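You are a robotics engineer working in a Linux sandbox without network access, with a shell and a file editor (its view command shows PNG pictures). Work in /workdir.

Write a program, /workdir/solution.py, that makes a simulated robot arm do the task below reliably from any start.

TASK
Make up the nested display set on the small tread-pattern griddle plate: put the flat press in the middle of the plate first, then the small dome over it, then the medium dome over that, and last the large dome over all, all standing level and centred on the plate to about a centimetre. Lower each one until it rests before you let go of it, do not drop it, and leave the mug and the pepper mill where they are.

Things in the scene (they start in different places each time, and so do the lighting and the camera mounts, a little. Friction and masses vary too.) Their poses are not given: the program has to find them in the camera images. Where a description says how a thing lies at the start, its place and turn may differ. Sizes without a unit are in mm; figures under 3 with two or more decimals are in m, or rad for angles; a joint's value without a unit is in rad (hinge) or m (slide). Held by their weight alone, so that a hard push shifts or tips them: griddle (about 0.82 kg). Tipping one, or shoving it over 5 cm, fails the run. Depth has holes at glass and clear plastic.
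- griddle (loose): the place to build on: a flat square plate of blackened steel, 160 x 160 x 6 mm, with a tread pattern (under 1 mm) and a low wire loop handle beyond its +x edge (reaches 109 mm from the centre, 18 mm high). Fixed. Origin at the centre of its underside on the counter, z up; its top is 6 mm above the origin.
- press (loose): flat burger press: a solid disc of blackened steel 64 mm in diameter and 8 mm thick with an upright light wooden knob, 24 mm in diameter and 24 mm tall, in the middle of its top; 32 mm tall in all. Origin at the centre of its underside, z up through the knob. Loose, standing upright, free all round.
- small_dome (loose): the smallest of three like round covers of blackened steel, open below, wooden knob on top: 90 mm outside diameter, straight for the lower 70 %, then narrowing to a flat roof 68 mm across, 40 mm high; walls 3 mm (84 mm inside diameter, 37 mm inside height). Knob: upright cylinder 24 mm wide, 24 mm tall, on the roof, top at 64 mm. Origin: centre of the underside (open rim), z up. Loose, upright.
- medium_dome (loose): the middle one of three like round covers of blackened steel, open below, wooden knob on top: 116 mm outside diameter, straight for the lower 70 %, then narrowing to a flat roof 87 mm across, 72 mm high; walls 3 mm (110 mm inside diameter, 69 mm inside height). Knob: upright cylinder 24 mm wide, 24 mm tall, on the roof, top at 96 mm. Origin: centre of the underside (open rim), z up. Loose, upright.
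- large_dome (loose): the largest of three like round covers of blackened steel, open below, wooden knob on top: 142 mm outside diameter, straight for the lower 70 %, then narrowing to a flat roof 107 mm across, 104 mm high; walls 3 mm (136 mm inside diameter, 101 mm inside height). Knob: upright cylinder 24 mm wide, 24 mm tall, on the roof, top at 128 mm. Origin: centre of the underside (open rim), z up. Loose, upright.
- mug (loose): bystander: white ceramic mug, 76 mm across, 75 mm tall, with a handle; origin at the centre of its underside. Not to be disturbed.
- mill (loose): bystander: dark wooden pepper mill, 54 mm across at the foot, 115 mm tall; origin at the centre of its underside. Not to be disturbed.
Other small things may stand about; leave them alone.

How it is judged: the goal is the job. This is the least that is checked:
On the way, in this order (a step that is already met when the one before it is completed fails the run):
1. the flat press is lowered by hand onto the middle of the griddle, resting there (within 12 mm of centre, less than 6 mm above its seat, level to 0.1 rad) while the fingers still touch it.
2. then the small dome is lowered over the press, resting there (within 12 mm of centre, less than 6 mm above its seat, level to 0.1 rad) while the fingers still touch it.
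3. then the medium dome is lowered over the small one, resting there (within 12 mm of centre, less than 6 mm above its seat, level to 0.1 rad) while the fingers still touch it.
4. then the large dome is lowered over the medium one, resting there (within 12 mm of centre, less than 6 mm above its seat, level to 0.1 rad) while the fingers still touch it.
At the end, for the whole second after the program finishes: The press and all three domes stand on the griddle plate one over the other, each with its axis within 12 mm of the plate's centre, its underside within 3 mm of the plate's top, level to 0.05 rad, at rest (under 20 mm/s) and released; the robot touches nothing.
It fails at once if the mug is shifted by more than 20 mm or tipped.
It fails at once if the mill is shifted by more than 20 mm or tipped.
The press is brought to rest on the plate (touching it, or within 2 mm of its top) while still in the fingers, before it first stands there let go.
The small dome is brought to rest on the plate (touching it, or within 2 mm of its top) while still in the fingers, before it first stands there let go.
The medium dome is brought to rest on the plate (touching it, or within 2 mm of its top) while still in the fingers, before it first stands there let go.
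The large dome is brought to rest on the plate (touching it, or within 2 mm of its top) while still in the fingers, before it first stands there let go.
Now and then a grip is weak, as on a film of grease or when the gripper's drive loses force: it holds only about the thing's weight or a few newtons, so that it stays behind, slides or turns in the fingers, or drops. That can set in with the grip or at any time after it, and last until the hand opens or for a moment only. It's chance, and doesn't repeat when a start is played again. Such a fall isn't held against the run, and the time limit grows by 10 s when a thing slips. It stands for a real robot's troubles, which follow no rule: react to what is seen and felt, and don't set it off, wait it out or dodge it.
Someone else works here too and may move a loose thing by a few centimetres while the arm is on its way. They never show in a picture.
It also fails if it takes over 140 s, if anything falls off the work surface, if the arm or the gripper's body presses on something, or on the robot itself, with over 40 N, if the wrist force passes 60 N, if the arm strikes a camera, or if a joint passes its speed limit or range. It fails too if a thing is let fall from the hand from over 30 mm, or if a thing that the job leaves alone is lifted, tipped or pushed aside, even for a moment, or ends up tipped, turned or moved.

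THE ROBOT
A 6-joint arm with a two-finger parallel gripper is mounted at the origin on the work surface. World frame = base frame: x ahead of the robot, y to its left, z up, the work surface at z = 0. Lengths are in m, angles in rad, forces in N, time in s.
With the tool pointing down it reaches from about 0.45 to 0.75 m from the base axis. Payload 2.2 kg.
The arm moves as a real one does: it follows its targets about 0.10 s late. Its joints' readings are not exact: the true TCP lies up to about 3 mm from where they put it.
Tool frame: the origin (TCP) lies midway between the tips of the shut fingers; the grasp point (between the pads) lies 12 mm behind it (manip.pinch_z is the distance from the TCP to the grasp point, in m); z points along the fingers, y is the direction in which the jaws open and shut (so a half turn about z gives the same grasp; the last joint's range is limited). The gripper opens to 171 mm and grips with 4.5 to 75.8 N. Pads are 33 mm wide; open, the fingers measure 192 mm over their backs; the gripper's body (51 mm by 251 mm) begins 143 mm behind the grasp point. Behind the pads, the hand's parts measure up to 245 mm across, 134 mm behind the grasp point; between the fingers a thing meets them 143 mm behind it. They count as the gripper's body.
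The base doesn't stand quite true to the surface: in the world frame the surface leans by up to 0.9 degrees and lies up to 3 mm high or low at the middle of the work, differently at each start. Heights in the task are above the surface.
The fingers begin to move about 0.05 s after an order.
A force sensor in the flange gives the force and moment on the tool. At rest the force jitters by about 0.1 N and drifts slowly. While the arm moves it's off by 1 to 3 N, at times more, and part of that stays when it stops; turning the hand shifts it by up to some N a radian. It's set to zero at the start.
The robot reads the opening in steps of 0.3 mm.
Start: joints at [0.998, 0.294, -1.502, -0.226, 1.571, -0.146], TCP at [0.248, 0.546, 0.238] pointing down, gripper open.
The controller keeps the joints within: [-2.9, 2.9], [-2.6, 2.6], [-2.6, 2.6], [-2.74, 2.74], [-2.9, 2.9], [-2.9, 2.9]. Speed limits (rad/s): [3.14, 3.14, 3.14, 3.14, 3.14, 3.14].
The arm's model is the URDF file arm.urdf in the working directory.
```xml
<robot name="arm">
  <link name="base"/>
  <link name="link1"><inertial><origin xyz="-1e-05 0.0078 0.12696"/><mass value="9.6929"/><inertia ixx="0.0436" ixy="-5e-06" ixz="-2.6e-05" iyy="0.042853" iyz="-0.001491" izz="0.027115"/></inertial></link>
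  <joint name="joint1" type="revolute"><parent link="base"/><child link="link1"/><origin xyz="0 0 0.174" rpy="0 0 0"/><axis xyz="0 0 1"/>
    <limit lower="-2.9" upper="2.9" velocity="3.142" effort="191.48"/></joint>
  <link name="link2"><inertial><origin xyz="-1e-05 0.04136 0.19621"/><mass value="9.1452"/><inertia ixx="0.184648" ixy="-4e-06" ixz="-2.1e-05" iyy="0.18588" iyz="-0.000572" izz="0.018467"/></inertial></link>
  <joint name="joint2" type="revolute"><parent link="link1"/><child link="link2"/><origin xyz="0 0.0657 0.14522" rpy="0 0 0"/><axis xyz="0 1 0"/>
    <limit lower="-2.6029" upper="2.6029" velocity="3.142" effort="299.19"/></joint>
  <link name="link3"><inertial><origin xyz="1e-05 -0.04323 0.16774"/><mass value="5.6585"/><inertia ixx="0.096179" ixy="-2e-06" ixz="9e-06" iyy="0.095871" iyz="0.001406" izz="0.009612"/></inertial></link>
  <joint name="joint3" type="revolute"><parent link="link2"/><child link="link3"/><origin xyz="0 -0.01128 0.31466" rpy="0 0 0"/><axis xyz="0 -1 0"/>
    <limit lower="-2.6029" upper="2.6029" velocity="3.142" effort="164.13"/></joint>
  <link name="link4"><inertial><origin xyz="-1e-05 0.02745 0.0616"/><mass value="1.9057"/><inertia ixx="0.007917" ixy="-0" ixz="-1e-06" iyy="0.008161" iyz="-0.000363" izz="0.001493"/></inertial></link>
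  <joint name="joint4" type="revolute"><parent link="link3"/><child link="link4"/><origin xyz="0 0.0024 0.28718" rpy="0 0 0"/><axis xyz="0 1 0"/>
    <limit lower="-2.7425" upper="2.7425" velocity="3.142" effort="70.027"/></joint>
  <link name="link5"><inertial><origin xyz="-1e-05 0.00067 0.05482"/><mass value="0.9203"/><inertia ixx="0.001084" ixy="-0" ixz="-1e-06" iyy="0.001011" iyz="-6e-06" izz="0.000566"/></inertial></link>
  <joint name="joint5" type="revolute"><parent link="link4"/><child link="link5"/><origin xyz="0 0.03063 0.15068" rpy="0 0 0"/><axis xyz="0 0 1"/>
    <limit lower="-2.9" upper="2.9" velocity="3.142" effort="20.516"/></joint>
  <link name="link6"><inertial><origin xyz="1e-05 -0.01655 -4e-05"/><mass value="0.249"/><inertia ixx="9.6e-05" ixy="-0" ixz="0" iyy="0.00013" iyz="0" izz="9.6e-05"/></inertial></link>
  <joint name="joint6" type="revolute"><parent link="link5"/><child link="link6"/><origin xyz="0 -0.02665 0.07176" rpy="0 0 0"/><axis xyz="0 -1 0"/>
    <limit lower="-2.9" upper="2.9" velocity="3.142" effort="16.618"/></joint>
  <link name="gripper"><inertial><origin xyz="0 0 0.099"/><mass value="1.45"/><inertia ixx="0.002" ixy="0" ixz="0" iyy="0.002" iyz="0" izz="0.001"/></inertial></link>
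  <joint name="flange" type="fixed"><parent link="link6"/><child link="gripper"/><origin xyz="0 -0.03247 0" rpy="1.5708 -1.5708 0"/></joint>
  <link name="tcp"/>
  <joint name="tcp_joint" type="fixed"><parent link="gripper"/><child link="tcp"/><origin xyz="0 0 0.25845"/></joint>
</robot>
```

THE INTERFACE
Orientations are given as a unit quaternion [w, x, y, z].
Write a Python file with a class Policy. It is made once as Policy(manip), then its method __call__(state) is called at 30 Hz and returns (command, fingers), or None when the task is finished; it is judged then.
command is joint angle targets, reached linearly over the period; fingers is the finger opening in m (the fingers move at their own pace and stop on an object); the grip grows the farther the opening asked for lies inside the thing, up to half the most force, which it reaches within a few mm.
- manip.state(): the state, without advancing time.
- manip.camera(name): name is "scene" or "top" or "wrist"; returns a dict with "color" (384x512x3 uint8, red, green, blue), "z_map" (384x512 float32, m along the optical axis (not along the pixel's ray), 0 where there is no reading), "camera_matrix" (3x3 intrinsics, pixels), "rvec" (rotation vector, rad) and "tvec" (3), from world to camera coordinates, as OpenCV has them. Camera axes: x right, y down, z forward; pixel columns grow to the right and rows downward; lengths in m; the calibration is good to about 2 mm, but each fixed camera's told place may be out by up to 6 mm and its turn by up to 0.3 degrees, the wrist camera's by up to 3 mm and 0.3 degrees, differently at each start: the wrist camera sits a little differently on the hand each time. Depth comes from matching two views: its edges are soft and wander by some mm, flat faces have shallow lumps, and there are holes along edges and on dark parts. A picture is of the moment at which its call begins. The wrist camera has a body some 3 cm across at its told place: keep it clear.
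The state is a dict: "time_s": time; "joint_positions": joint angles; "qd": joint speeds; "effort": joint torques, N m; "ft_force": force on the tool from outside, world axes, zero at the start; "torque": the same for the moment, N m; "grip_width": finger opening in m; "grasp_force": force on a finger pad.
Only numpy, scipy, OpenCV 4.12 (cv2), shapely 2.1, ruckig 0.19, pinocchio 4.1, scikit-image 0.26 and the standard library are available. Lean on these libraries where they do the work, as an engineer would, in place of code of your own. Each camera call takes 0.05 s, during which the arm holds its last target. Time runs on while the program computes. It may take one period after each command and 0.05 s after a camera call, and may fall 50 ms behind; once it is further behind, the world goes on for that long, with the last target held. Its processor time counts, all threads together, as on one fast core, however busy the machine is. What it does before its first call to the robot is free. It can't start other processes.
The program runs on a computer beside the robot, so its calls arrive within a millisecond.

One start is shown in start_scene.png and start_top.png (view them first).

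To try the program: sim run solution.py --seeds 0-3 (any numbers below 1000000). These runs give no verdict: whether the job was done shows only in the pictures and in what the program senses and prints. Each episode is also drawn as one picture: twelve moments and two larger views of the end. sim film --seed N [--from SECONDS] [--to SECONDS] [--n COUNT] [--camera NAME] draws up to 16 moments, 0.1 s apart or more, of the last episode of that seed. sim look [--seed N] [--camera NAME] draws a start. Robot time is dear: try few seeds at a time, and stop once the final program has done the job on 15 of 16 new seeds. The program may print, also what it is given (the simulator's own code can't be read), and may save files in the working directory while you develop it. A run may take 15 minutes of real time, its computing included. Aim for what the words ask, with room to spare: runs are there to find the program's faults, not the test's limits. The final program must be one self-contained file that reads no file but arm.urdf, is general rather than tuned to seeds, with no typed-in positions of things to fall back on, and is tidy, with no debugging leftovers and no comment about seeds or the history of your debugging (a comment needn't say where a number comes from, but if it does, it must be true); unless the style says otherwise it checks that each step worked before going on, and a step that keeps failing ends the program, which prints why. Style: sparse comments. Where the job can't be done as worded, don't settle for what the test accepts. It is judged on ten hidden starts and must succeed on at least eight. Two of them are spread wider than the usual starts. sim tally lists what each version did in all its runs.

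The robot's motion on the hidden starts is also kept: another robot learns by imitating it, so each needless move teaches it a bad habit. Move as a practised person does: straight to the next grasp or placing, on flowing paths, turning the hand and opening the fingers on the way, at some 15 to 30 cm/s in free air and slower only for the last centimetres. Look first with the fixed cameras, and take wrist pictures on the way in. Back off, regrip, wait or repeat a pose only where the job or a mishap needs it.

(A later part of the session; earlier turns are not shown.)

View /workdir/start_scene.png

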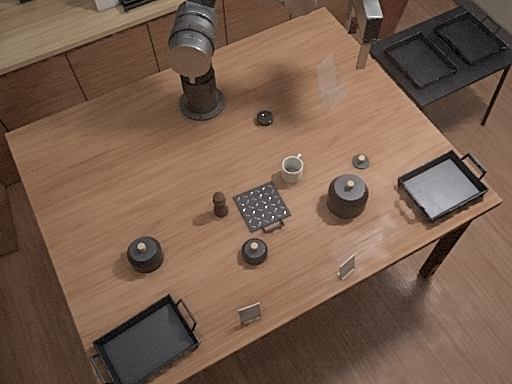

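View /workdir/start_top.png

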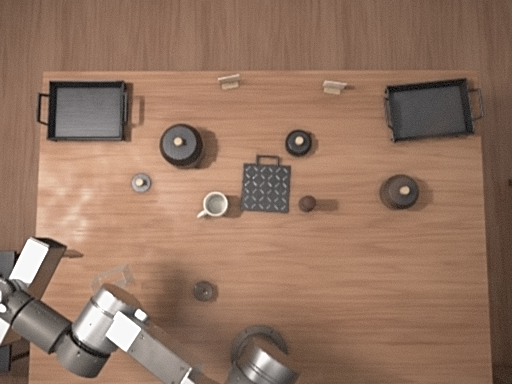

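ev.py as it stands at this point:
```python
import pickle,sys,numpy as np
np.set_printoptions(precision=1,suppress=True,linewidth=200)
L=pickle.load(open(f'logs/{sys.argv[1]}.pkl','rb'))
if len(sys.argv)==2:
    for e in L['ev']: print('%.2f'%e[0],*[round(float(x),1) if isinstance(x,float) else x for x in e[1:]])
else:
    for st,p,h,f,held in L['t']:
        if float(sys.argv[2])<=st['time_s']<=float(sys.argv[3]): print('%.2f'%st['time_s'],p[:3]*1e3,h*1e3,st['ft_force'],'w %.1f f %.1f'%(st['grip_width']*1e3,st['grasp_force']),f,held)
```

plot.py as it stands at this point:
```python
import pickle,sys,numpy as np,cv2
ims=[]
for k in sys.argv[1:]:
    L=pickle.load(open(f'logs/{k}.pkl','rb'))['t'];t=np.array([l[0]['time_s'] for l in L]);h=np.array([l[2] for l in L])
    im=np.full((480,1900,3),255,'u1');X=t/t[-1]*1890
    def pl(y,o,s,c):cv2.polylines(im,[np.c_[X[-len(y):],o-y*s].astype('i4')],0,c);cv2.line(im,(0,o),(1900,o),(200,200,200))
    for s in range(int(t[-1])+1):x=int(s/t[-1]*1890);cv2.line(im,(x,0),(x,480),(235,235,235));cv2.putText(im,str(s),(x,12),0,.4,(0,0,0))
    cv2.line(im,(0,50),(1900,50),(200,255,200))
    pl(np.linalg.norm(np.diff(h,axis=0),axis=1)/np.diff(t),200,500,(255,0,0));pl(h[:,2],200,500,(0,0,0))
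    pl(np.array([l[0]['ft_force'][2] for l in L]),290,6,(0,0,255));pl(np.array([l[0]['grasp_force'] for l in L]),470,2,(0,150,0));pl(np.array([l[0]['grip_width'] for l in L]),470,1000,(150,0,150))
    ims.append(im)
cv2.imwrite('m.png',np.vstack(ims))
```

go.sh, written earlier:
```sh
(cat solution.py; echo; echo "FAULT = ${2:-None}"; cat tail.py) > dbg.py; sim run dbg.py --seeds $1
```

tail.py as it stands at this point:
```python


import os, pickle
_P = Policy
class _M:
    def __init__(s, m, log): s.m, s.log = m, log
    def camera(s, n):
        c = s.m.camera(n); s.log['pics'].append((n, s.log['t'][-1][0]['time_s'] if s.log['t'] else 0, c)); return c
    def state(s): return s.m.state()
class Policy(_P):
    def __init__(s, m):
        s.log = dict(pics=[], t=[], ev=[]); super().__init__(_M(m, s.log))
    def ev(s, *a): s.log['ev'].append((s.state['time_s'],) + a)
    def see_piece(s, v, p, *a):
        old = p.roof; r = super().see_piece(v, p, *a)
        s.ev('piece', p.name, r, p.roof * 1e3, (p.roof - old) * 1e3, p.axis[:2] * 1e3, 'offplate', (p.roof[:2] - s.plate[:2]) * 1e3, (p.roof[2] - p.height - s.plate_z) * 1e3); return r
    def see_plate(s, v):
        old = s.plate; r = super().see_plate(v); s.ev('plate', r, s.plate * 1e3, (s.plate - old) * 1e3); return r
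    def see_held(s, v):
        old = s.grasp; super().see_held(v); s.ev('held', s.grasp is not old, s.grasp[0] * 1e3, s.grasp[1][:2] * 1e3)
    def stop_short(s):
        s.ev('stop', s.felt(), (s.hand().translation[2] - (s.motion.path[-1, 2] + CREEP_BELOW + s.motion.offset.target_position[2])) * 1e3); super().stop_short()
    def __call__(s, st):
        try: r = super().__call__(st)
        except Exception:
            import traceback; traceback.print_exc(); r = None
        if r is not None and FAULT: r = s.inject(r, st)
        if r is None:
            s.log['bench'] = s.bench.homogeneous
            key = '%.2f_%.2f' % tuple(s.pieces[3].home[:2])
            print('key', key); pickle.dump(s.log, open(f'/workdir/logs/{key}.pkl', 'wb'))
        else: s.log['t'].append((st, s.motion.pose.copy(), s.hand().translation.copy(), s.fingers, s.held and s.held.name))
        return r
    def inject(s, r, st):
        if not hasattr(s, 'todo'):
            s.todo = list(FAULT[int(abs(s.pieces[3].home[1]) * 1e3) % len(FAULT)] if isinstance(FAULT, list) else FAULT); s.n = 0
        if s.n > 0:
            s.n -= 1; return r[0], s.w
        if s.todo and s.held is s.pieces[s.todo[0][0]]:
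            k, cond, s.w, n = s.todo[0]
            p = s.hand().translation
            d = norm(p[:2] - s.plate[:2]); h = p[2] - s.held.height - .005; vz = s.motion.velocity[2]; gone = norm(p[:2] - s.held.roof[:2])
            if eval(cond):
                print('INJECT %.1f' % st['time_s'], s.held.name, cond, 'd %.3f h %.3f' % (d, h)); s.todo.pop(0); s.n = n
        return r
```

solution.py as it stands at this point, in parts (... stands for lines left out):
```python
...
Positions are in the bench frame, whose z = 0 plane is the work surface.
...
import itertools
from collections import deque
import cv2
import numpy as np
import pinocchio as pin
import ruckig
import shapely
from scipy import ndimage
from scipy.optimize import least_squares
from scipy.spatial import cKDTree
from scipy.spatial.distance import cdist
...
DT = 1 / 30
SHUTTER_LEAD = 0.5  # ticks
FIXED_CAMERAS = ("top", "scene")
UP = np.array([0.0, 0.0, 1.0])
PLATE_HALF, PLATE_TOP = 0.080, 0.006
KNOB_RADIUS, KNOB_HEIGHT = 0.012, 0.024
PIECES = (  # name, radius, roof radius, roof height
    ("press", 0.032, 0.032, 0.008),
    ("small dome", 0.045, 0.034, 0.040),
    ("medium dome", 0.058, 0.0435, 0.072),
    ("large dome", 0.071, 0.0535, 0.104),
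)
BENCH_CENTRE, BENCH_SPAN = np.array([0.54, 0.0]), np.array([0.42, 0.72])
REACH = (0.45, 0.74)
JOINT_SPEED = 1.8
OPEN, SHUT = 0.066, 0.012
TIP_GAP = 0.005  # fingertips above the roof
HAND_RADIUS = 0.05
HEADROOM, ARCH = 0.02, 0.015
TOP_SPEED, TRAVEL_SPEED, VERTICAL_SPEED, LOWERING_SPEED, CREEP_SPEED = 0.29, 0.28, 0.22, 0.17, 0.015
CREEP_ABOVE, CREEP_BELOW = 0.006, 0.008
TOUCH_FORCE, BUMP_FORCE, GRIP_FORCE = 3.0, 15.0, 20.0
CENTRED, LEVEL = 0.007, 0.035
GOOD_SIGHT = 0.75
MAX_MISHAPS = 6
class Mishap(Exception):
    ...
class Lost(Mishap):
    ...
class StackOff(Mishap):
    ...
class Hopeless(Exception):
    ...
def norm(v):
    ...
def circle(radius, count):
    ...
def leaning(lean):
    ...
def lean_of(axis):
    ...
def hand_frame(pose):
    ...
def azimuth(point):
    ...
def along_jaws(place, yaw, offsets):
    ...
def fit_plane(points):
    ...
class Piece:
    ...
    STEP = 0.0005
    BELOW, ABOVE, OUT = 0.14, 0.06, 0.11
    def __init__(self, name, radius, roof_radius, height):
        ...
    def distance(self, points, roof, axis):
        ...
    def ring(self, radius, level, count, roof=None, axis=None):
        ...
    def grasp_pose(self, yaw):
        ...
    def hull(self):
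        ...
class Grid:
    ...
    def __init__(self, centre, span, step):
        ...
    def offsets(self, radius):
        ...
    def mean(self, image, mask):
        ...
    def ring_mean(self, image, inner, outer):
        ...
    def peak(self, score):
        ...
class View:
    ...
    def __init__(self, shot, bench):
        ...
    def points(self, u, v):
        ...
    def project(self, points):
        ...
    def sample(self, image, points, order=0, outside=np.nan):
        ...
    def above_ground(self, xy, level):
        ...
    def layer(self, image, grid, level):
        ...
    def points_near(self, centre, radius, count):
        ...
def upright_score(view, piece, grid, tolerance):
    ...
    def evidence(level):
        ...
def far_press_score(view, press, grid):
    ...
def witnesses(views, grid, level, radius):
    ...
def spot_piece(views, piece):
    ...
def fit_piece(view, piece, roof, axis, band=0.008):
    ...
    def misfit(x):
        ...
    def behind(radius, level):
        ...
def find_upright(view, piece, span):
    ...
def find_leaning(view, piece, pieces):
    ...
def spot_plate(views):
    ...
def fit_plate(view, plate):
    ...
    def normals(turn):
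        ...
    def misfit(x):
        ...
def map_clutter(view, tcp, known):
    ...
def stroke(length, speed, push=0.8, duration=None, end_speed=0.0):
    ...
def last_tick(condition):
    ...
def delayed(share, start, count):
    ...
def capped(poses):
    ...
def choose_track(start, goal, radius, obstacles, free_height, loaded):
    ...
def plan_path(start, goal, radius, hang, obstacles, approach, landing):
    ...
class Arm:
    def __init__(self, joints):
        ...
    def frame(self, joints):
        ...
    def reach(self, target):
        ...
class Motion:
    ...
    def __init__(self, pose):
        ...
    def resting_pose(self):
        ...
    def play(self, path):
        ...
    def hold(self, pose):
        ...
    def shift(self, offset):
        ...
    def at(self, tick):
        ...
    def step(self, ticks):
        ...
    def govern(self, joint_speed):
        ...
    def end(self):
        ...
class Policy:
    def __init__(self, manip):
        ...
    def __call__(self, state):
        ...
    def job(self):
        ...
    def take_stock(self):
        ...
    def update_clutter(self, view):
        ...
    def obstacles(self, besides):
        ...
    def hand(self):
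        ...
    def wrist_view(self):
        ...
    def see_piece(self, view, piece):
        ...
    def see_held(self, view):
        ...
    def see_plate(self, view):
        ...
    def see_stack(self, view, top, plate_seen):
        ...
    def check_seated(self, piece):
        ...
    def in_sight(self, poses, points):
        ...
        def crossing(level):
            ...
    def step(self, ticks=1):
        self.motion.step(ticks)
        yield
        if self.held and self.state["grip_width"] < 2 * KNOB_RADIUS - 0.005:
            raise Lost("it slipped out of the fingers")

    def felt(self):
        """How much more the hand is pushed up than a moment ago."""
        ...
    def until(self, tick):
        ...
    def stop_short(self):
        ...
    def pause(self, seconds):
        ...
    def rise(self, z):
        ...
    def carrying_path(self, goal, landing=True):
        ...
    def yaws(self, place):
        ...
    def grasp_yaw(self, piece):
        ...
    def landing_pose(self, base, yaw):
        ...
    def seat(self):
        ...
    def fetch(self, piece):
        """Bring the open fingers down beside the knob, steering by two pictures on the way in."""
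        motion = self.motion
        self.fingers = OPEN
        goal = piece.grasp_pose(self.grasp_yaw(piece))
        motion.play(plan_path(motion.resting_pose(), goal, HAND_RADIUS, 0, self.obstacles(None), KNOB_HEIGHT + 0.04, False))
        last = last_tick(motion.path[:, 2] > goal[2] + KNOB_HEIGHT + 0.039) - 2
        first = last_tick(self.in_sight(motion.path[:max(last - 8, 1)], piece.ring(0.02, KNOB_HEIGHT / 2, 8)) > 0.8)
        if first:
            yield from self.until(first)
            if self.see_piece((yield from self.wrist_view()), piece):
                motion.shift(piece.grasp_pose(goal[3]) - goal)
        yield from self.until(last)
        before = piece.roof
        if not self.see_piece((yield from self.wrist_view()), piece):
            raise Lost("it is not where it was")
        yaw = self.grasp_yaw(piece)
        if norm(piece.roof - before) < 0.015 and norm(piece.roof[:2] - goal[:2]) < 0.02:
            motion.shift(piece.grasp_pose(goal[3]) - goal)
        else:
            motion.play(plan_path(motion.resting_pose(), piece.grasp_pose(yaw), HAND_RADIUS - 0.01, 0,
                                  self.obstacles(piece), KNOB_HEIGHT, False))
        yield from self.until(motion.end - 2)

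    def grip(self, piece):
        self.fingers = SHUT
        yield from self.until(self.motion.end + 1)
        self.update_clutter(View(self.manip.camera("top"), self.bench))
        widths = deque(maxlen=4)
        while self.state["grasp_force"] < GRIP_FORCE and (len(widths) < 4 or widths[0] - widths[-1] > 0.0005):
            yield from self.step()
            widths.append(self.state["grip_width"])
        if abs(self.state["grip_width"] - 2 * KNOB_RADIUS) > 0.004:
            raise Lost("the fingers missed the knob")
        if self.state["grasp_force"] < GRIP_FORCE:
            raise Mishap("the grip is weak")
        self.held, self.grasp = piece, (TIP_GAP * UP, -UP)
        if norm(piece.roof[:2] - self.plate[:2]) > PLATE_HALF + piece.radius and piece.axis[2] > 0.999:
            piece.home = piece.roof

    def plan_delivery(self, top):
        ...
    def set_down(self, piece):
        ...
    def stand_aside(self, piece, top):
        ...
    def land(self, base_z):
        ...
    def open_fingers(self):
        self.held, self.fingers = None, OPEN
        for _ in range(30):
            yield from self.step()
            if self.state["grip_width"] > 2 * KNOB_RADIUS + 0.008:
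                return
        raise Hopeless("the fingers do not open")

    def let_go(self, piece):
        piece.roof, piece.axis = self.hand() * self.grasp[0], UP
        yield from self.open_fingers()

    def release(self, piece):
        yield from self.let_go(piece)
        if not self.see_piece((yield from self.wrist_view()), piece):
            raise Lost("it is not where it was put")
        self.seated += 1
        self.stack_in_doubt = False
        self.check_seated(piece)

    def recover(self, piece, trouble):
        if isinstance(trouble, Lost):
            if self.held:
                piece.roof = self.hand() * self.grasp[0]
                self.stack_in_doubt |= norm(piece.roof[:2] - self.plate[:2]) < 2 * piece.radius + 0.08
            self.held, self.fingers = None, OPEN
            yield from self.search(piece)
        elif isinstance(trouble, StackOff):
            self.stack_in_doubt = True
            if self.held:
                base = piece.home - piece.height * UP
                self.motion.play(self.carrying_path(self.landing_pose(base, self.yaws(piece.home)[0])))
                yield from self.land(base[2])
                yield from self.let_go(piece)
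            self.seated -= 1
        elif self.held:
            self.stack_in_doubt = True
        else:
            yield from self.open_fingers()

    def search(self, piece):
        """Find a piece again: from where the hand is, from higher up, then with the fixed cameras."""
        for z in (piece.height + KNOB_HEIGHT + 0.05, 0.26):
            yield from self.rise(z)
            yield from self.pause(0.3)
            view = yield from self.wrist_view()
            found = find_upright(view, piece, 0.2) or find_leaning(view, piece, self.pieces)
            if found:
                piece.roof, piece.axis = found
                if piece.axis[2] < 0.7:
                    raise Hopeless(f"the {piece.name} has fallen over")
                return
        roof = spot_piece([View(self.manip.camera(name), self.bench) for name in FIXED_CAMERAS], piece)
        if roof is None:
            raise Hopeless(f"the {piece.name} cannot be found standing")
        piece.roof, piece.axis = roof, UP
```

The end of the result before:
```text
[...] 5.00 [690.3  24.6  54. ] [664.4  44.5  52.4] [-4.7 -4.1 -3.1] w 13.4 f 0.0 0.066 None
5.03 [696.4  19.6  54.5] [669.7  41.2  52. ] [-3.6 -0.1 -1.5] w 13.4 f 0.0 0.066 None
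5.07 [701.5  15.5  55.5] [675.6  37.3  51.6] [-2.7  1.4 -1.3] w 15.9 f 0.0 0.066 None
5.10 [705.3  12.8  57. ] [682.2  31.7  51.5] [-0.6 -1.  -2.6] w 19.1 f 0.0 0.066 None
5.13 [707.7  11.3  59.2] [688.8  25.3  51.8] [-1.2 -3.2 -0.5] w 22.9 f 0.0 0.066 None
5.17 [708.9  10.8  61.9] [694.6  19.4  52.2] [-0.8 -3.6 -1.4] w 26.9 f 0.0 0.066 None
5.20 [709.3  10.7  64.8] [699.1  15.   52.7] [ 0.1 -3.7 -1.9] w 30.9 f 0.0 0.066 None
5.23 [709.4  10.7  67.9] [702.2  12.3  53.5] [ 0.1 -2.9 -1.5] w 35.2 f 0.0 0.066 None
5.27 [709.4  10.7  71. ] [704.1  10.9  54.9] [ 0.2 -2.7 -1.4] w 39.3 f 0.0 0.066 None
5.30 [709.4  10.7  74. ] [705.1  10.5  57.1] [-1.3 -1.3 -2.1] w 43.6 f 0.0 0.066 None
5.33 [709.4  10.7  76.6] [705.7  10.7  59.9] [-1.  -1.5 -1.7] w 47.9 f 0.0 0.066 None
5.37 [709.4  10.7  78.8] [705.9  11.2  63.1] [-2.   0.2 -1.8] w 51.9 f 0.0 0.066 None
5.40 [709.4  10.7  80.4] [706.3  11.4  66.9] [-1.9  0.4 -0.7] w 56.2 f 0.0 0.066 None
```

```bash
cd /workdir; rm logs/0.42_-0.14.pkl; python - <<'E'
exec(open('ed.py').read())
a=s.index("    def search(self, piece):")
R(s[a:],'''    def search(self, piece):
        """Find a piece again: from where the hand is, then from viewpoints around its last known place."""
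        yield from self.rise(piece.height + KNOB_HEIGHT + 0.05)
        out, yaw = norm(piece.roof[:2]), azimuth(piece.roof)
        for swing in (None, 0, -0.25, 0.25):
            if swing is not None:
                xy = np.clip(out - 0.08, *REACH) * np.array([np.cos(yaw + swing), np.sin(yaw + swing)])
                goal = np.r_[xy, 0.24, yaw + swing, 0, 0]
                self.motion.play(plan_path(self.motion.resting_pose(), goal, HAND_RADIUS, 0, self.obstacles(piece), 0, False))
                yield from self.until(self.motion.end)
            yield from self.pause(0.2)
            view = yield from self.wrist_view()
            found = find_upright(view, piece, 0.2) or find_leaning(view, piece, self.pieces)
            if not found:
                roof = spot_piece([View(self.manip.camera(name), self.bench) for name in FIXED_CAMERAS], piece)
                found = roof is not None and (roof, UP)
            if found and found[1][2] > 0.7:
                piece.roof, piece.axis = found
                return
        raise Hopeless(f"the {piece.name} is not to be found standing; it may have fallen over")
''')
R('''            raise Lost("it slipped out of the fingers")
''','''            raise Lost("it slipped out of the fingers")
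        if self.held and self.state["grasp_force"] > 0.5:
            self.held.roof, self.held.axis = self.hand() * self.grasp[0], UP
''')
R('''    def let_go(self, piece):
        piece.roof, piece.axis = self.hand() * self.grasp[0], UP
        yield from self.open_fingers()

''','')
s=s.replace("self.let_go(piece)","self.open_fingers()")
R("                piece.roof = self.hand() * self.grasp[0]\n","")
R('''        yaw = self.grasp_yaw(piece)
        if norm(piece''','''        if norm(piece''')
R('''            motion.play(plan_path(motion.resting_pose(), piece.grasp_pose(yaw), HAND_RADIUS - 0.01, 0,
                                  self.obstacles(piece), KNOB_HEIGHT, False))
''','''            goal = piece.grasp_pose(self.grasp_yaw(piece))
            motion.play(plan_path(motion.resting_pose(), goal, OPEN / 2 + 0.007, 0, self.obstacles(piece), KNOB_HEIGHT, False))
''')
t=open('tail.py').read().replace("s.held.roof[:2]","s.held.home[:2]").replace("s.log['bench'] =","s.log['pics'] = s.log['pics'][-12:]; s.log['bench'] =")
open('tail.py','w').write(t)
E
grep -c "def " solution.py; grep "def " solution.py | sort | uniq -d
sh go.sh 2-2 "((0,'gone>.08',.026,8),(1,'h>.001',.026,12),(2,'gone>.1',.026,8),(3,'d<.003 and h<.07',.026,8))";  sh go.sh 3-3 "((0,'d<.11',.026,8),(1,'d<.04',.026,8),(2,'d<.035',.026,8),(3,'d<.04',.026,8))"
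```

```text
94
    def misfit(x):
seed 2: ran (38.95 s, 0.18 s of it while the program computed)
  peaks (forces smoothed over 0.04 s; joint_speed as a share of its limit): {'wrist_N': 8.12, 'joint_speed': 0.37}; upsets: ['press was moved 19 mm at 2.2 s']
  printed:
    INJECT 4.5 press gone>.08 d 0.212 h 0.040
    5.0 s, press: it slipped out of the fingers
    INJECT 14.3 small dome h>.001 d 0.382 h 0.002
    14.9 s, small dome: it slipped out of the fingers
    INJECT 24.9 medium dome gone>.1 d 0.347 h 0.104
    25.4 s, medium dome: it slipped out of the fingers
    INJECT 36.0 large dome d<.003 and h<.07 d 0.003 h 0.067
    done: the set is nested on the plate
    key 0.64_0.28
seed 2 drawn, picture: /workdir/pics/film_22_2.png
1 run
seed 3: ran (99.09 s, 0.17 s of it while the program computed)
  peaks (forces smoothed over 0.04 s; joint_speed as a share of its limit): {'wrist_N': 7.04, 'joint_speed': 0.53}; upsets: ['press was moved 25 mm at 3.4 s']
  printed:
    INJECT 6.7 press d<.11 d 0.109 h 0.043
    7.2 s, press: it slipped out of the fingers
    INJECT 20.7 small dome d<.04 d 0.034 h 0.113
    21.2 s, small dome: it slipped out of the fingers
    26.2 s, small dome: the press is askew or off the middle (8 mm)
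    INJECT 47.7 medium dome d<.035 d 0.034 h 0.123
    48.2 s, medium dome: it slipped out of the fingers
    INJECT 58.5 large dome d<.04 d 0.036 h 0.136
    59.0 s, large dome: it slipped out of the fingers
    64.0 s, large dome: the medium dome is askew or off the middle (16 mm)
    71.7 s, medium dome: the small dome is askew or off the middle (10 mm)
    78.6 s, small dome: it slipped out of the fingers
    done: the set is nested on the plate
    key 0.52_0.12
seed 3 drawn, picture: /workdir/pics/film_23_3.png
1 run
```

```bash
cd /workdir; python ev.py 0.64_0.28 | tail -6; python ev.py 0.52_0.12 | awk '$1>57'; python ev.py 0.52_0.12 77 78.7 | awk 'NR%3==0'; python plot.py 0.64_0.28 0.52_0.12
```

View /workdir/m.png

View /workdir/pics/film_23_3.png

```text
35.45 held True [-0.3  0.5  5.6] [0.1 2. ]
35.45 plate True [ 711.6  -10.7 -251.7] [-0.2  1.1  1.2]
36.03 held True [-0.3  0.4  5.7] [-1.4 -1.2]
36.42 stop 19.3 8.2
36.55 held True [-4.7  0.5 15. ] [ 2.4 -0.9]
36.80 piece large dome True [708.5  -8.8 106.8] [-4.7  0.1 -9.3] [0. 0.] offplate [-3.1  1.9] -0.5
57.99 held True [ 0.4 -0.5  5.3] [-0.6 -0.2]
57.99 plate True [ 428.5  -63.6 -163.1] [ 0.7 -2.1  4.9]
57.99 piece medium dome True [427.7 -65.1  76.9] [-0.6  1.1 -0.1] [0. 0.] offplate [-0.8 -1.5] -0.3
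58.51 held True [-0.2 -0.4  5.4] [1.2 3.1]
58.51 plate True [ 427.9  -62.3 -165.4] [-0.5  1.2 -2.3]
60.27 piece large dome True [427.5 -76.1 108. ] [ 0.1 -0.  -0. ] [0. 0.] offplate [ -0.4 -13.8] -0.5
64.04 held True [-0.1 -0.3  5.1] [1.1 0.1]
64.04 plate True [ 427.2  -61.  -167.8] [-0.7  1.4 -2.4]
64.04 piece medium dome True [429.3 -77.1  76. ] [  2.9 -14.5  -0.1] [0. 0.] offplate [  2.1 -16.1] -0.4
66.69 stop 3.3 -0.4
68.33 piece medium dome True [430.4 -78.4  76.2] [ 1.1 -1.4  0.1] [0. 0.] offplate [  3.2 -17.5] -0.2
71.66 held True [-0.3 -0.4  5.7] [0.7 0.1]
71.66 plate True [ 427.7  -60.8 -165.6] [0.5 0.2 2.2]
71.66 piece small dome True [430.  -70.3  44. ] [ 3.5 -4.6 -0.1] [0. 0.] offplate [ 2.4 -9.5] -0.3
74.88 stop 5.5 -0.3
77.14 piece small dome True [430.5 -71.2  44.2] [ 0.5 -0.9  0.2] [0. 0.] offplate [  2.8 -10.4] -0.1
79.42 piece small dome True [426.8 -69.5  44.1] [-0.2 -0.  -0. ] [0. 0.] offplate [-0.9 -8.7] -0.3
82.76 held True [ 0.  -0.4  5.2] [ 1.2 -0.1]
82.76 plate True [ 428.   -60.8 -166.5] [ 0.3 -0.  -0.8]
82.76 piece press True [429.6 -61.3  12.2] [ 1.2 -0.5 -0.1] [0. 0.] offplate [ 1.7 -0.5] -0.2
83.11 held True [-0.  -0.3  5.1] [ 3.1 -0.3]
83.11 plate True [ 428.1  -61.7 -164.9] [ 0.2 -0.9  1.6]
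84.29 stop 3.6 -0.7
84.59 piece small dome True [429.5 -62.   44.2] [-0.8  0.4  0. ] [0. 0.] offplate [ 1.3 -0.3] -0.2
86.24 piece medium dome True [569.1 323.5  70.8] [-1.4  0.  -0.6] [0. 0.] offplate [140.9 385.2] -5.6
86.56 piece medium dome True [569.2 323.2  71.2] [ 0.1 -0.3  0.4] [0. 0.] offplate [141. 385.] -5.2
89.42 held True [ 0.5 -0.3  4.7] [8.4 4.1]
89.42 plate True [ 428.2  -62.8 -166.5] [ 0.  -1.1 -1.6]
89.42 piece small dome True [429.4 -62.5  44.7] [-0.2  0.7  0. ] [0. 0.] offplate [1.2 0.4] -0.2
89.84 held True [ 0.5 -0.3  4.7] [9.4 6.5]
89.84 plate True [ 428.1  -62.2 -163.3] [-0.   0.6  3.2]
91.16 stop 4.2 -0.7
91.46 piece medium dome True [429.1 -62.1  76.2] [-1.   0.4 -0. ] [0. 0.] offplate [1.  0.2] -0.2
92.41 piece large dome True [524.7 123.3 102.2] [-0.8  0.9 -0.5] [0. 0.] offplate [ 96.6 185.6] -6.2
92.72 piece large dome True [524.9 122.6 102.6] [ 0.2 -0.7  0.4] [0. 0.] offplate [ 96.7 184.9] -5.8
94.56 held True [ 0.2 -0.3  5.3] [-0.5 -0. ]
94.56 plate True [ 428.4  -63.6 -162.7] [ 0.3 -1.4  0.6]
94.56 piece medium dome True [429.3 -63.1  76.9] [-0.1  0.4 -0. ] [0. 0.] offplate [0.9 0.6] -0.2
95.04 held True [ 0.  -0.4  5.3] [1.7 3.2]
95.04 plate True [ 428.2  -62.3 -168.3] [-0.3  1.3 -5.6]
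95.62 held True [ 0.1 -0.4  5.3] [0.8 0.5]
96.64 stop 6.0 -0.9
96.94 piece large dome True [429.2 -62.  108.1] [-0.9  0.5 -0. ] [0. 0.] offplate [1.  0.3] -0.4
77.08 [434.7 -57.3 130.7] [445.9 -35.4 153.9] [ 1.6 -0.6  0.6] w 65.9 f 0.0 0.066 None
77.22 [430.8 -68.8 105.5] [436.7 -61.9 131.9] [ 0.3 -6.7 -1.7] w 65.9 f 0.0 0.066 None
77.33 [430.5 -71.2  86.2] [435.7 -69.  117.2] [ 0.7 -3.2  2.5] w 65.9 f 0.0 0.066 None
77.42 [430.5 -71.2  69.8] [434.3 -72.5  96.8] [-0.2 -1.7 -1.6] w 65.9 f 0.0 0.066 None
77.53 [430.5 -71.2  58.2] [433.1 -72.6  77.9] [-1.2 -2.7 -2.3] w 65.9 f 0.0 0.066 None
77.62 [430.5 -71.2  51.5] [432.9 -72.6  64.3] [-0.2 -2.7 -0.7] w 65.9 f 0.0 0.066 None
77.72 [430.5 -71.2  49.4] [432.9 -72.7  56.1] [-0.4 -1.3 -1.6] w 65.9 f 0.0 0.066 None
77.83 [430.5 -71.2  49.2] [432.9 -72.7  52.7] [ 0.3 -1.7 -0.5] w 65.6 f 0.0 0.012 None
77.97 [430.5 -71.2  49.2] [432.5 -72.3  51.7] [ 0.1 -1.9 -0.4] w 50.3 f 0.0 0.012 None
78.08 [430.5 -71.2  49.2] [432.  -72.   51.1] [ 0.5 -1.4 -0.9] w 37.7 f 0.0 0.012 None
78.17 [430.5 -71.2  49.2] [431.3 -71.7  50.3] [-0.1 -1.4 -0.6] w 25.0 f 0.0 0.012 None
78.28 [430.5 -71.2  49.9] [431.5 -71.6  50.2] [-0.4 -1.4  2.6] w 23.1 f 37.9 0.012 small dome
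78.38 [430.5 -71.2  54.9] [431.4 -71.6  50.2] [ 1.2 -1.8  1. ] w 23.1 f 37.9 0.012 small dome
78.47 [430.5 -71.2  66.7] [427.6 -70.2  50.9] [-1.2 -2.  -4. ] w 23.9 f 4.2 0.012 small dome
78.58 [430.5 -71.4  82.7] [427.2 -69.9  60.3] [-0.1 -0.9 -3. ] w 23.7 f 3.7 0.012 small dome
78.67 [430.1 -73.4  99.3] [428.3 -70.2  76.3] [ 0.1 -3.1 -0.2] w 15.1 f 0.0 0.066 None
```

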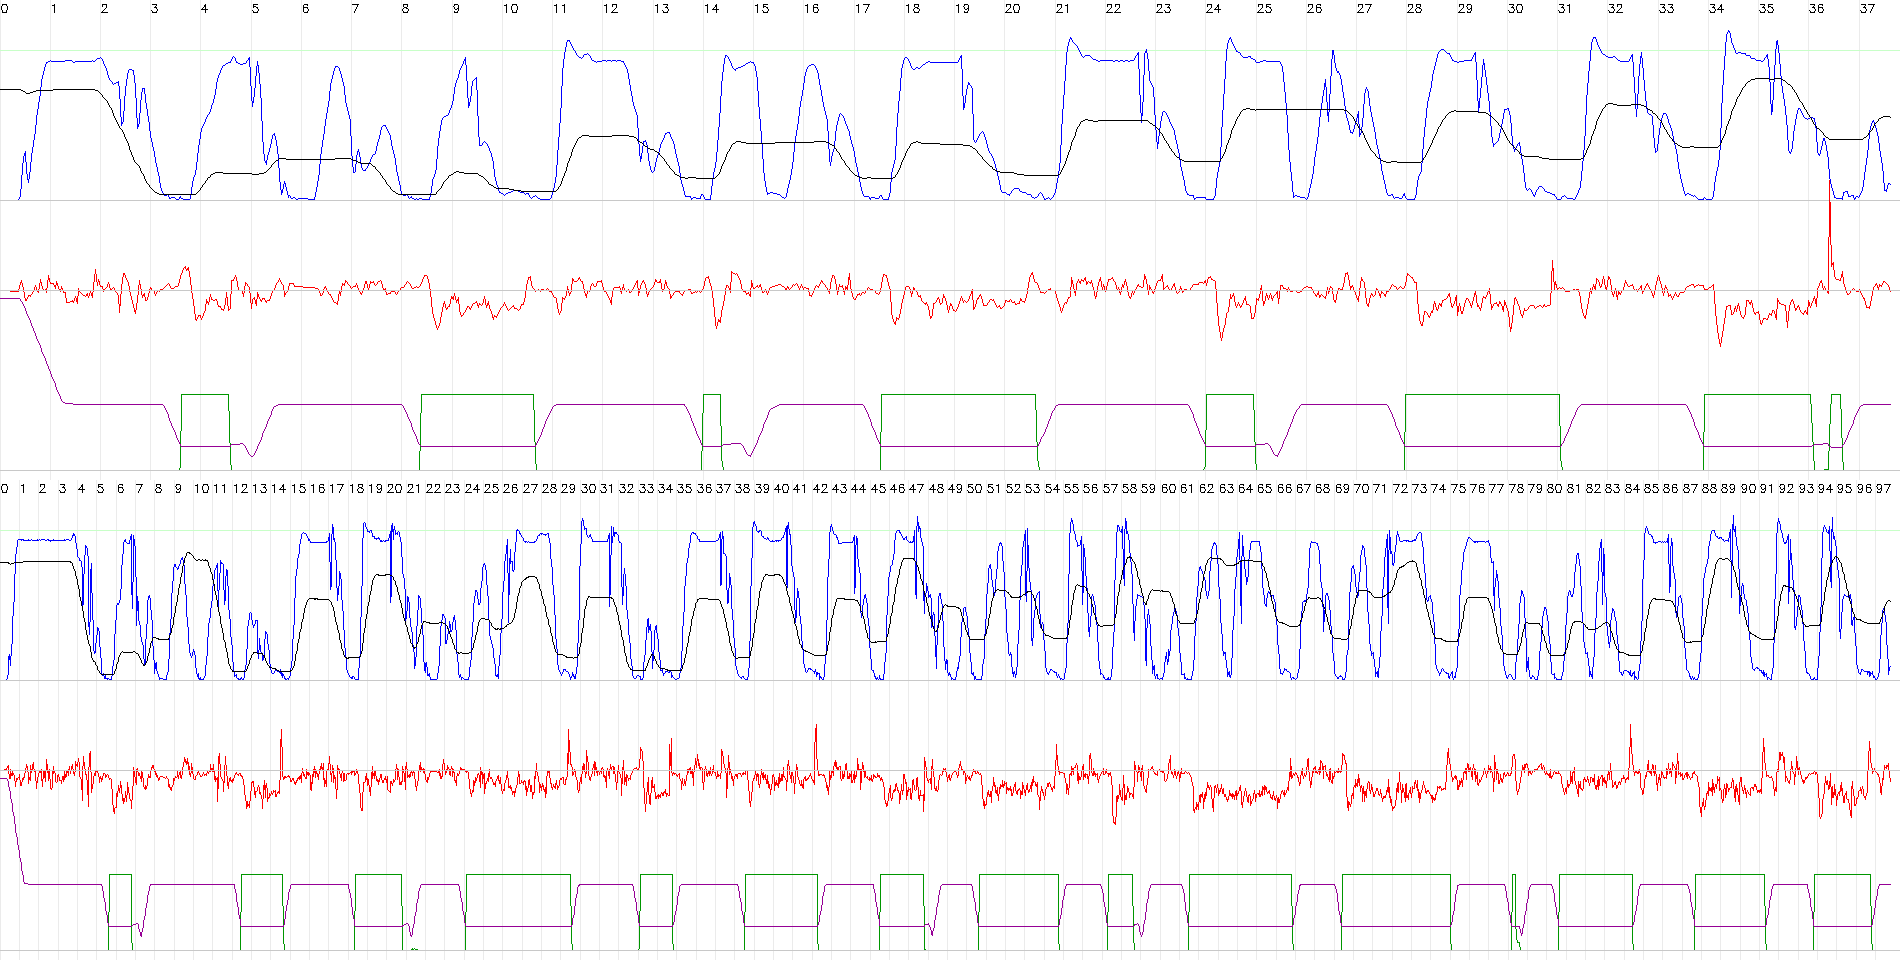

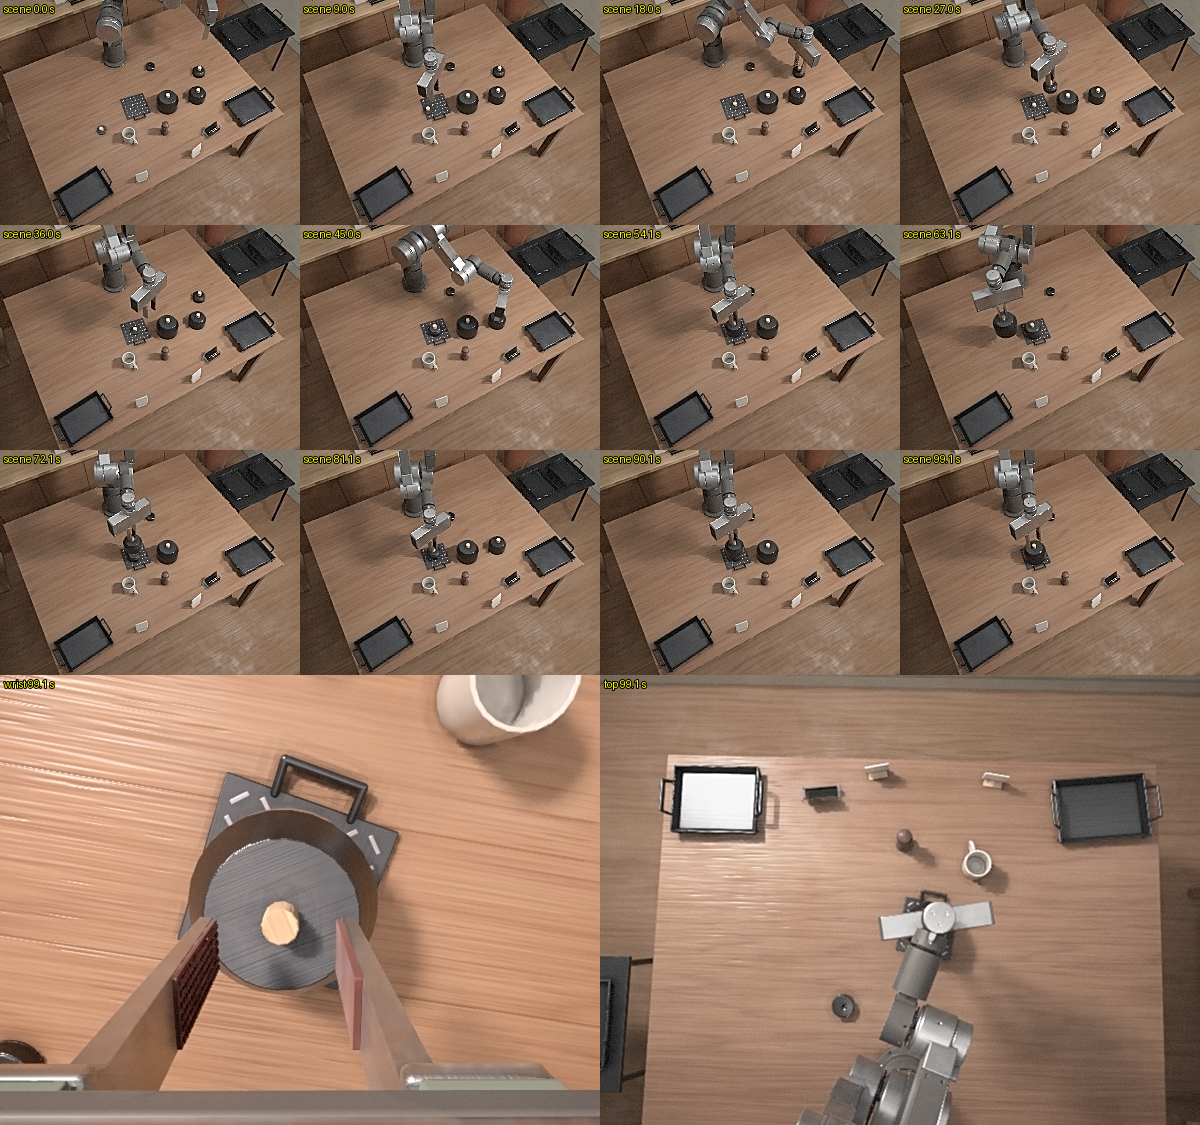

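```bash
cd /workdir; python ev.py 0.64_0.28 0 0.9; python ev.py 0.64_0.28 3.0 4.0; sed -n '/^def plan_path/,/^class Arm/p' solution.py
```

```text
0.00 [246.  543.9 220.8] [246.  543.9 220.8] [0. 0. 0.] w 171.4 f 0.0 0.066 None
0.37 [246.1 543.7 220.8] [246.  543.8 220.7] [-0.2 -0.7 -0.2] w 171.4 f 0.0 0.066 None
0.40 [246.5 543.3 220.8] [245.9 543.7 220.5] [ 0.2 -0.3  1.1] w 170.8 f 0.0 0.066 None
0.43 [247.1 542.4 220.8] [245.6 543.2 219.4] [ 0.4 -0.2  1.6] w 168.7 f 0.0 0.066 None
0.47 [248.1 541.  220.8] [244.7 542.  217. ] [1.  0.6 0.2] w 165.4 f 0.0 0.066 None
0.50 [249.6 538.9 220.8] [243.8 540.2 214.4] [-0.8 -0.6 -1.7] w 161.7 f 0.0 0.066 None
0.53 [251.7 536.1 220.8] [243.7 538.9 213.1] [-0.5 -0.6 -1.7] w 157.6 f 0.0 0.066 None
0.57 [254.2 532.5 220.8] [244.5 538.2 213.2] [-0.9  1.3 -0.9] w 153.6 f 0.0 0.066 None
0.60 [257.3 528.3 220.8] [246.1 537.1 214.1] [-0.9  1.  -1.1] w 149.3 f 0.0 0.066 None
0.63 [260.9 523.4 220.8] [248.2 535.7 215.4] [-0.9  2.6 -0.7] w 145.3 f 0.0 0.066 None
0.67 [264.9 517.7 220.8] [250.9 533.4 216.8] [-0.7  2.4 -0.3] w 141.0 f 0.0 0.066 None
0.70 [269.5 511.4 220.8] [254.  530.2 218. ] [0.3 2.1 0.7] w 136.7 f 0.0 0.066 None
0.73 [274.4 504.7 220.8] [257.4 526.1 218.8] [-1.   0.2  0.3] w 132.6 f 0.0 0.066 None
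0.77 [279.6 497.5 220.8] [261.2 521.1 219.3] [-0.7 -0.2 -0.3] w 128.3 f 0.0 0.066 None
0.80 [284.9 490.1 220.8] [265.4 515.3 219.4] [-1.3  1.1  1.8] w 124.0 f 0.0 0.066 None
0.83 [290.4 482.6 220.8] [270.  508.8 219.4] [-1.4 -0.4  0.9] w 119.7 f 0.0 0.066 None
0.87 [295.8 475.1 220.8] [274.9 501.9 219.3] [ 0.  -0.7 -0.1] w 115.7 f 0.0 0.066 None
0.90 [301.2 467.6 220.8] [280.1 494.6 219.4] [-0.2 -1.1  0.1] w 111.4 f 0.0 0.066 None
3.00 [493.7 190.1  13.5] [493.3 188.6  24.5] [-0.8 -1.8  0.4] w 65.9 f 0.0 0.066 None
3.03 [493.7 190.1  11.9] [493.5 188.6  20.8] [-0.4 -1.9 -0. ] w 65.9 f 0.0 0.066 None
3.07 [493.7 190.1  10.8] [493.6 188.6  17.7] [-1.3 -1.2 -0.3] w 65.9 f 0.0 0.066 None
3.10 [493.7 190.1  10.1] [493.6 188.7  15. ] [-0.5 -1.  -0.9] w 65.9 f 0.0 0.066 None
3.13 [493.7 190.1   9.8] [493.6 188.7  13. ] [-0.6 -1.1 -0.1] w 65.9 f 0.0 0.066 None
3.17 [493.7 190.1   9.6] [493.6 188.8  11.5] [-0.5 -1.1 -0.3] w 65.9 f 0.0 0.012 None
3.20 [493.7 190.1   9.6] [493.7 188.9  10.7] [-1.1 -1.6  0.1] w 65.9 f 0.0 0.012 None
3.23 [493.7 190.1   9.6] [493.9 189.1  10.3] [-0.9 -2.2  0.1] w 65.6 f 0.0 0.012 None
3.27 [493.7 190.1   9.6] [494.1 189.3  10.2] [-0.9 -1.7  0.4] w 63.2 f 0.0 0.012 None
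3.35 [493.7 190.1   9.6] [494.8 189.8  10.8] [ 0.1 -1.8  1.2] w 54.3 f 0.0 0.012 None
3.38 [493.7 190.1   9.6] [494.8 189.9  10.8] [-0.1 -1.5  0.9] w 50.3 f 0.0 0.012 None
3.42 [493.7 190.1   9.6] [494.6 189.9  10.7] [-0.1 -1.5  0.3] w 46.0 f 0.0 0.012 None
3.45 [493.7 190.1   9.6] [494.5 190.   10.6] [-0.7 -1.4  0.2] w 42.0 f 0.0 0.012 None
3.48 [493.7 190.1   9.6] [494.4 190.   10.6] [-0.4 -1.4  0.5] w 37.7 f 0.0 0.012 None
3.52 [493.7 190.1   9.6] [494.3 190.1  10.6] [-0.  -1.6  0.6] w 33.4 f 0.0 0.012 None
3.55 [493.7 190.1   9.6] [494.3 190.1  10.5] [-0.2 -1.9  0.8] w 29.1 f 0.0 0.012 None
3.58 [493.7 190.1   9.6] [494.3 190.3  10.5] [-0.7 -3.2  2.2] w 25.0 f 1.3 0.012 None
3.62 [493.7 190.1   9.7] [494.3 190.3  10.5] [-0.7 -2.   2.6] w 23.1 f 37.9 0.012 press
3.65 [493.7 190.1   9.9] [494.3 190.4  10.5] [-1.4 -2.3  3.5] w 23.1 f 37.9 0.012 press
3.68 [493.7 190.1  10.4] [494.3 190.4  10.5] [-1.4 -2.5  3.9] w 23.1 f 37.9 0.012 press
3.72 [493.7 190.1  11.5] [494.3 190.4  10.5] [-1.  -2.3  3.3] w 23.1 f 37.9 0.012 press
3.75 [493.7 190.1  13.3] [494.3 190.4  10.5] [-1.1 -2.1  3.7] w 23.1 f 37.9 0.012 press
3.78 [493.7 190.1  16. ] [494.3 190.3  10.5] [ 0.9 -1.1  1.7] w 23.1 f 37.9 0.012 press
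3.82 [493.7 190.   19.3] [493.6 190.1  10.5] [ 0.4 -0.8  0.1] w 23.1 f 37.9 0.012 press
3.85 [493.9 189.9  23.2] [492.3 189.7  10.6] [-0.4 -1.3 -1.9] w 23.1 f 37.9 0.012 press
3.88 [494.3 189.6  27.4] [490.8 189.6  11.3] [-1.3 -0.7 -4.7] w 23.1 f 37.9 0.012 press
3.92 [495.1 188.9  31.8] [489.9 189.5  13.4] [-1.7 -0.8 -5. ] w 23.1 f 37.9 0.012 press
3.95 [496.4 187.8  36.2] [489.9 189.5  16.9] [-0.8 -0.9 -4.3] w 23.1 f 37.9 0.012 press
3.98 [498.3 186.2  40.5] [490.4 189.5  21.1] [-0.4  0.1 -4.3] w 23.1 f 37.9 0.012 press
def plan_path(start, goal, radius, hang, obstacles, approach, landing):
    """Poses, one a tick, that rise, cross and come down in one arc.

    What is moved has this radius and hangs this far below the fingertips. The last `approach`
    metres are vertical, and a landing ends in a creep that runs on past the goal.
    """
    track, tops = choose_track(start[:2], goal[:2], radius, obstacles,
                               max(start[2], goal[2] + approach) - hang - HEADROOM, landing)
    run = np.r_[0, np.cumsum(norm(np.diff(track, axis=0)) + 1e-9)]
    across = stroke(run[-1], TRAVEL_SPEED, duration=norm(goal[3:] - start[3:]) / 0.9)
    gone, left = np.array([across, 1 - across]) * (run[-1] + 0.1 * norm(goal[4:] - start[4:]))
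    floor = np.interp(across * run[-1], run, ndimage.maximum_filter1d(tops, 3)) + hang + HEADROOM
    floor = np.where(left < 0.03, np.maximum(floor, goal[2] + approach), floor)
    floor[(gone < 0.004) | (left < 0.004)] = -np.inf
    early, summit = (start[2] if z <= start[2] else z + ARCH
                     for z in (floor[:len(floor) // 3].max(initial=0), max(floor.max(), goal[2] + approach)))

    lift = stroke(early - start[2], VERTICAL_SPEED)
    count = 3 * len(across) + 150
    fastest = (len(stroke(summit - early, VERTICAL_SPEED)) - 1) * DT
    climbs = [stroke(summit - early, VERTICAL_SPEED, duration=t) for t in np.linspace(max(fastest, len(across) * DT), fastest, 6)]
    for wait, climb in itertools.product(range(count), climbs):
        z = start[2] + (early - start[2]) * delayed(lift, 0, count) + (summit - early) * delayed(climb, 0, count)
        if (z[wait:wait + len(across)] >= floor).all():
            break

    drop = summit - goal[2] - CREEP_ABOVE * landing
    down = drop * stroke(drop, LOWERING_SPEED if landing else VERTICAL_SPEED, push=0.5, end_speed=CREEP_SPEED * landing)
    arrival = len(down)
    if landing:
        down = np.r_[down, drop + np.arange(CREEP_SPEED * DT, CREEP_ABOVE + CREEP_BELOW, CREEP_SPEED * DT)]
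    for sink in range(max(0, wait + len(across) - arrival + 6, len(climb) - arrival // 2), count):
        if ((z - delayed(down, sink, count))[wait:wait + len(across)] >= floor).all():
            break

    share = delayed(across, wait, count)
    poses = start + share[:, None] * (goal - start)
    poses[:, :2] = np.transpose([np.interp(share * run[-1], run, track[:, k]) for k in (0, 1)])
    poses[:, 2] = z - delayed(down, sink, count)
    return capped(poses[:max(sink + len(down), len(lift), len(climb))])


class Arm:
```

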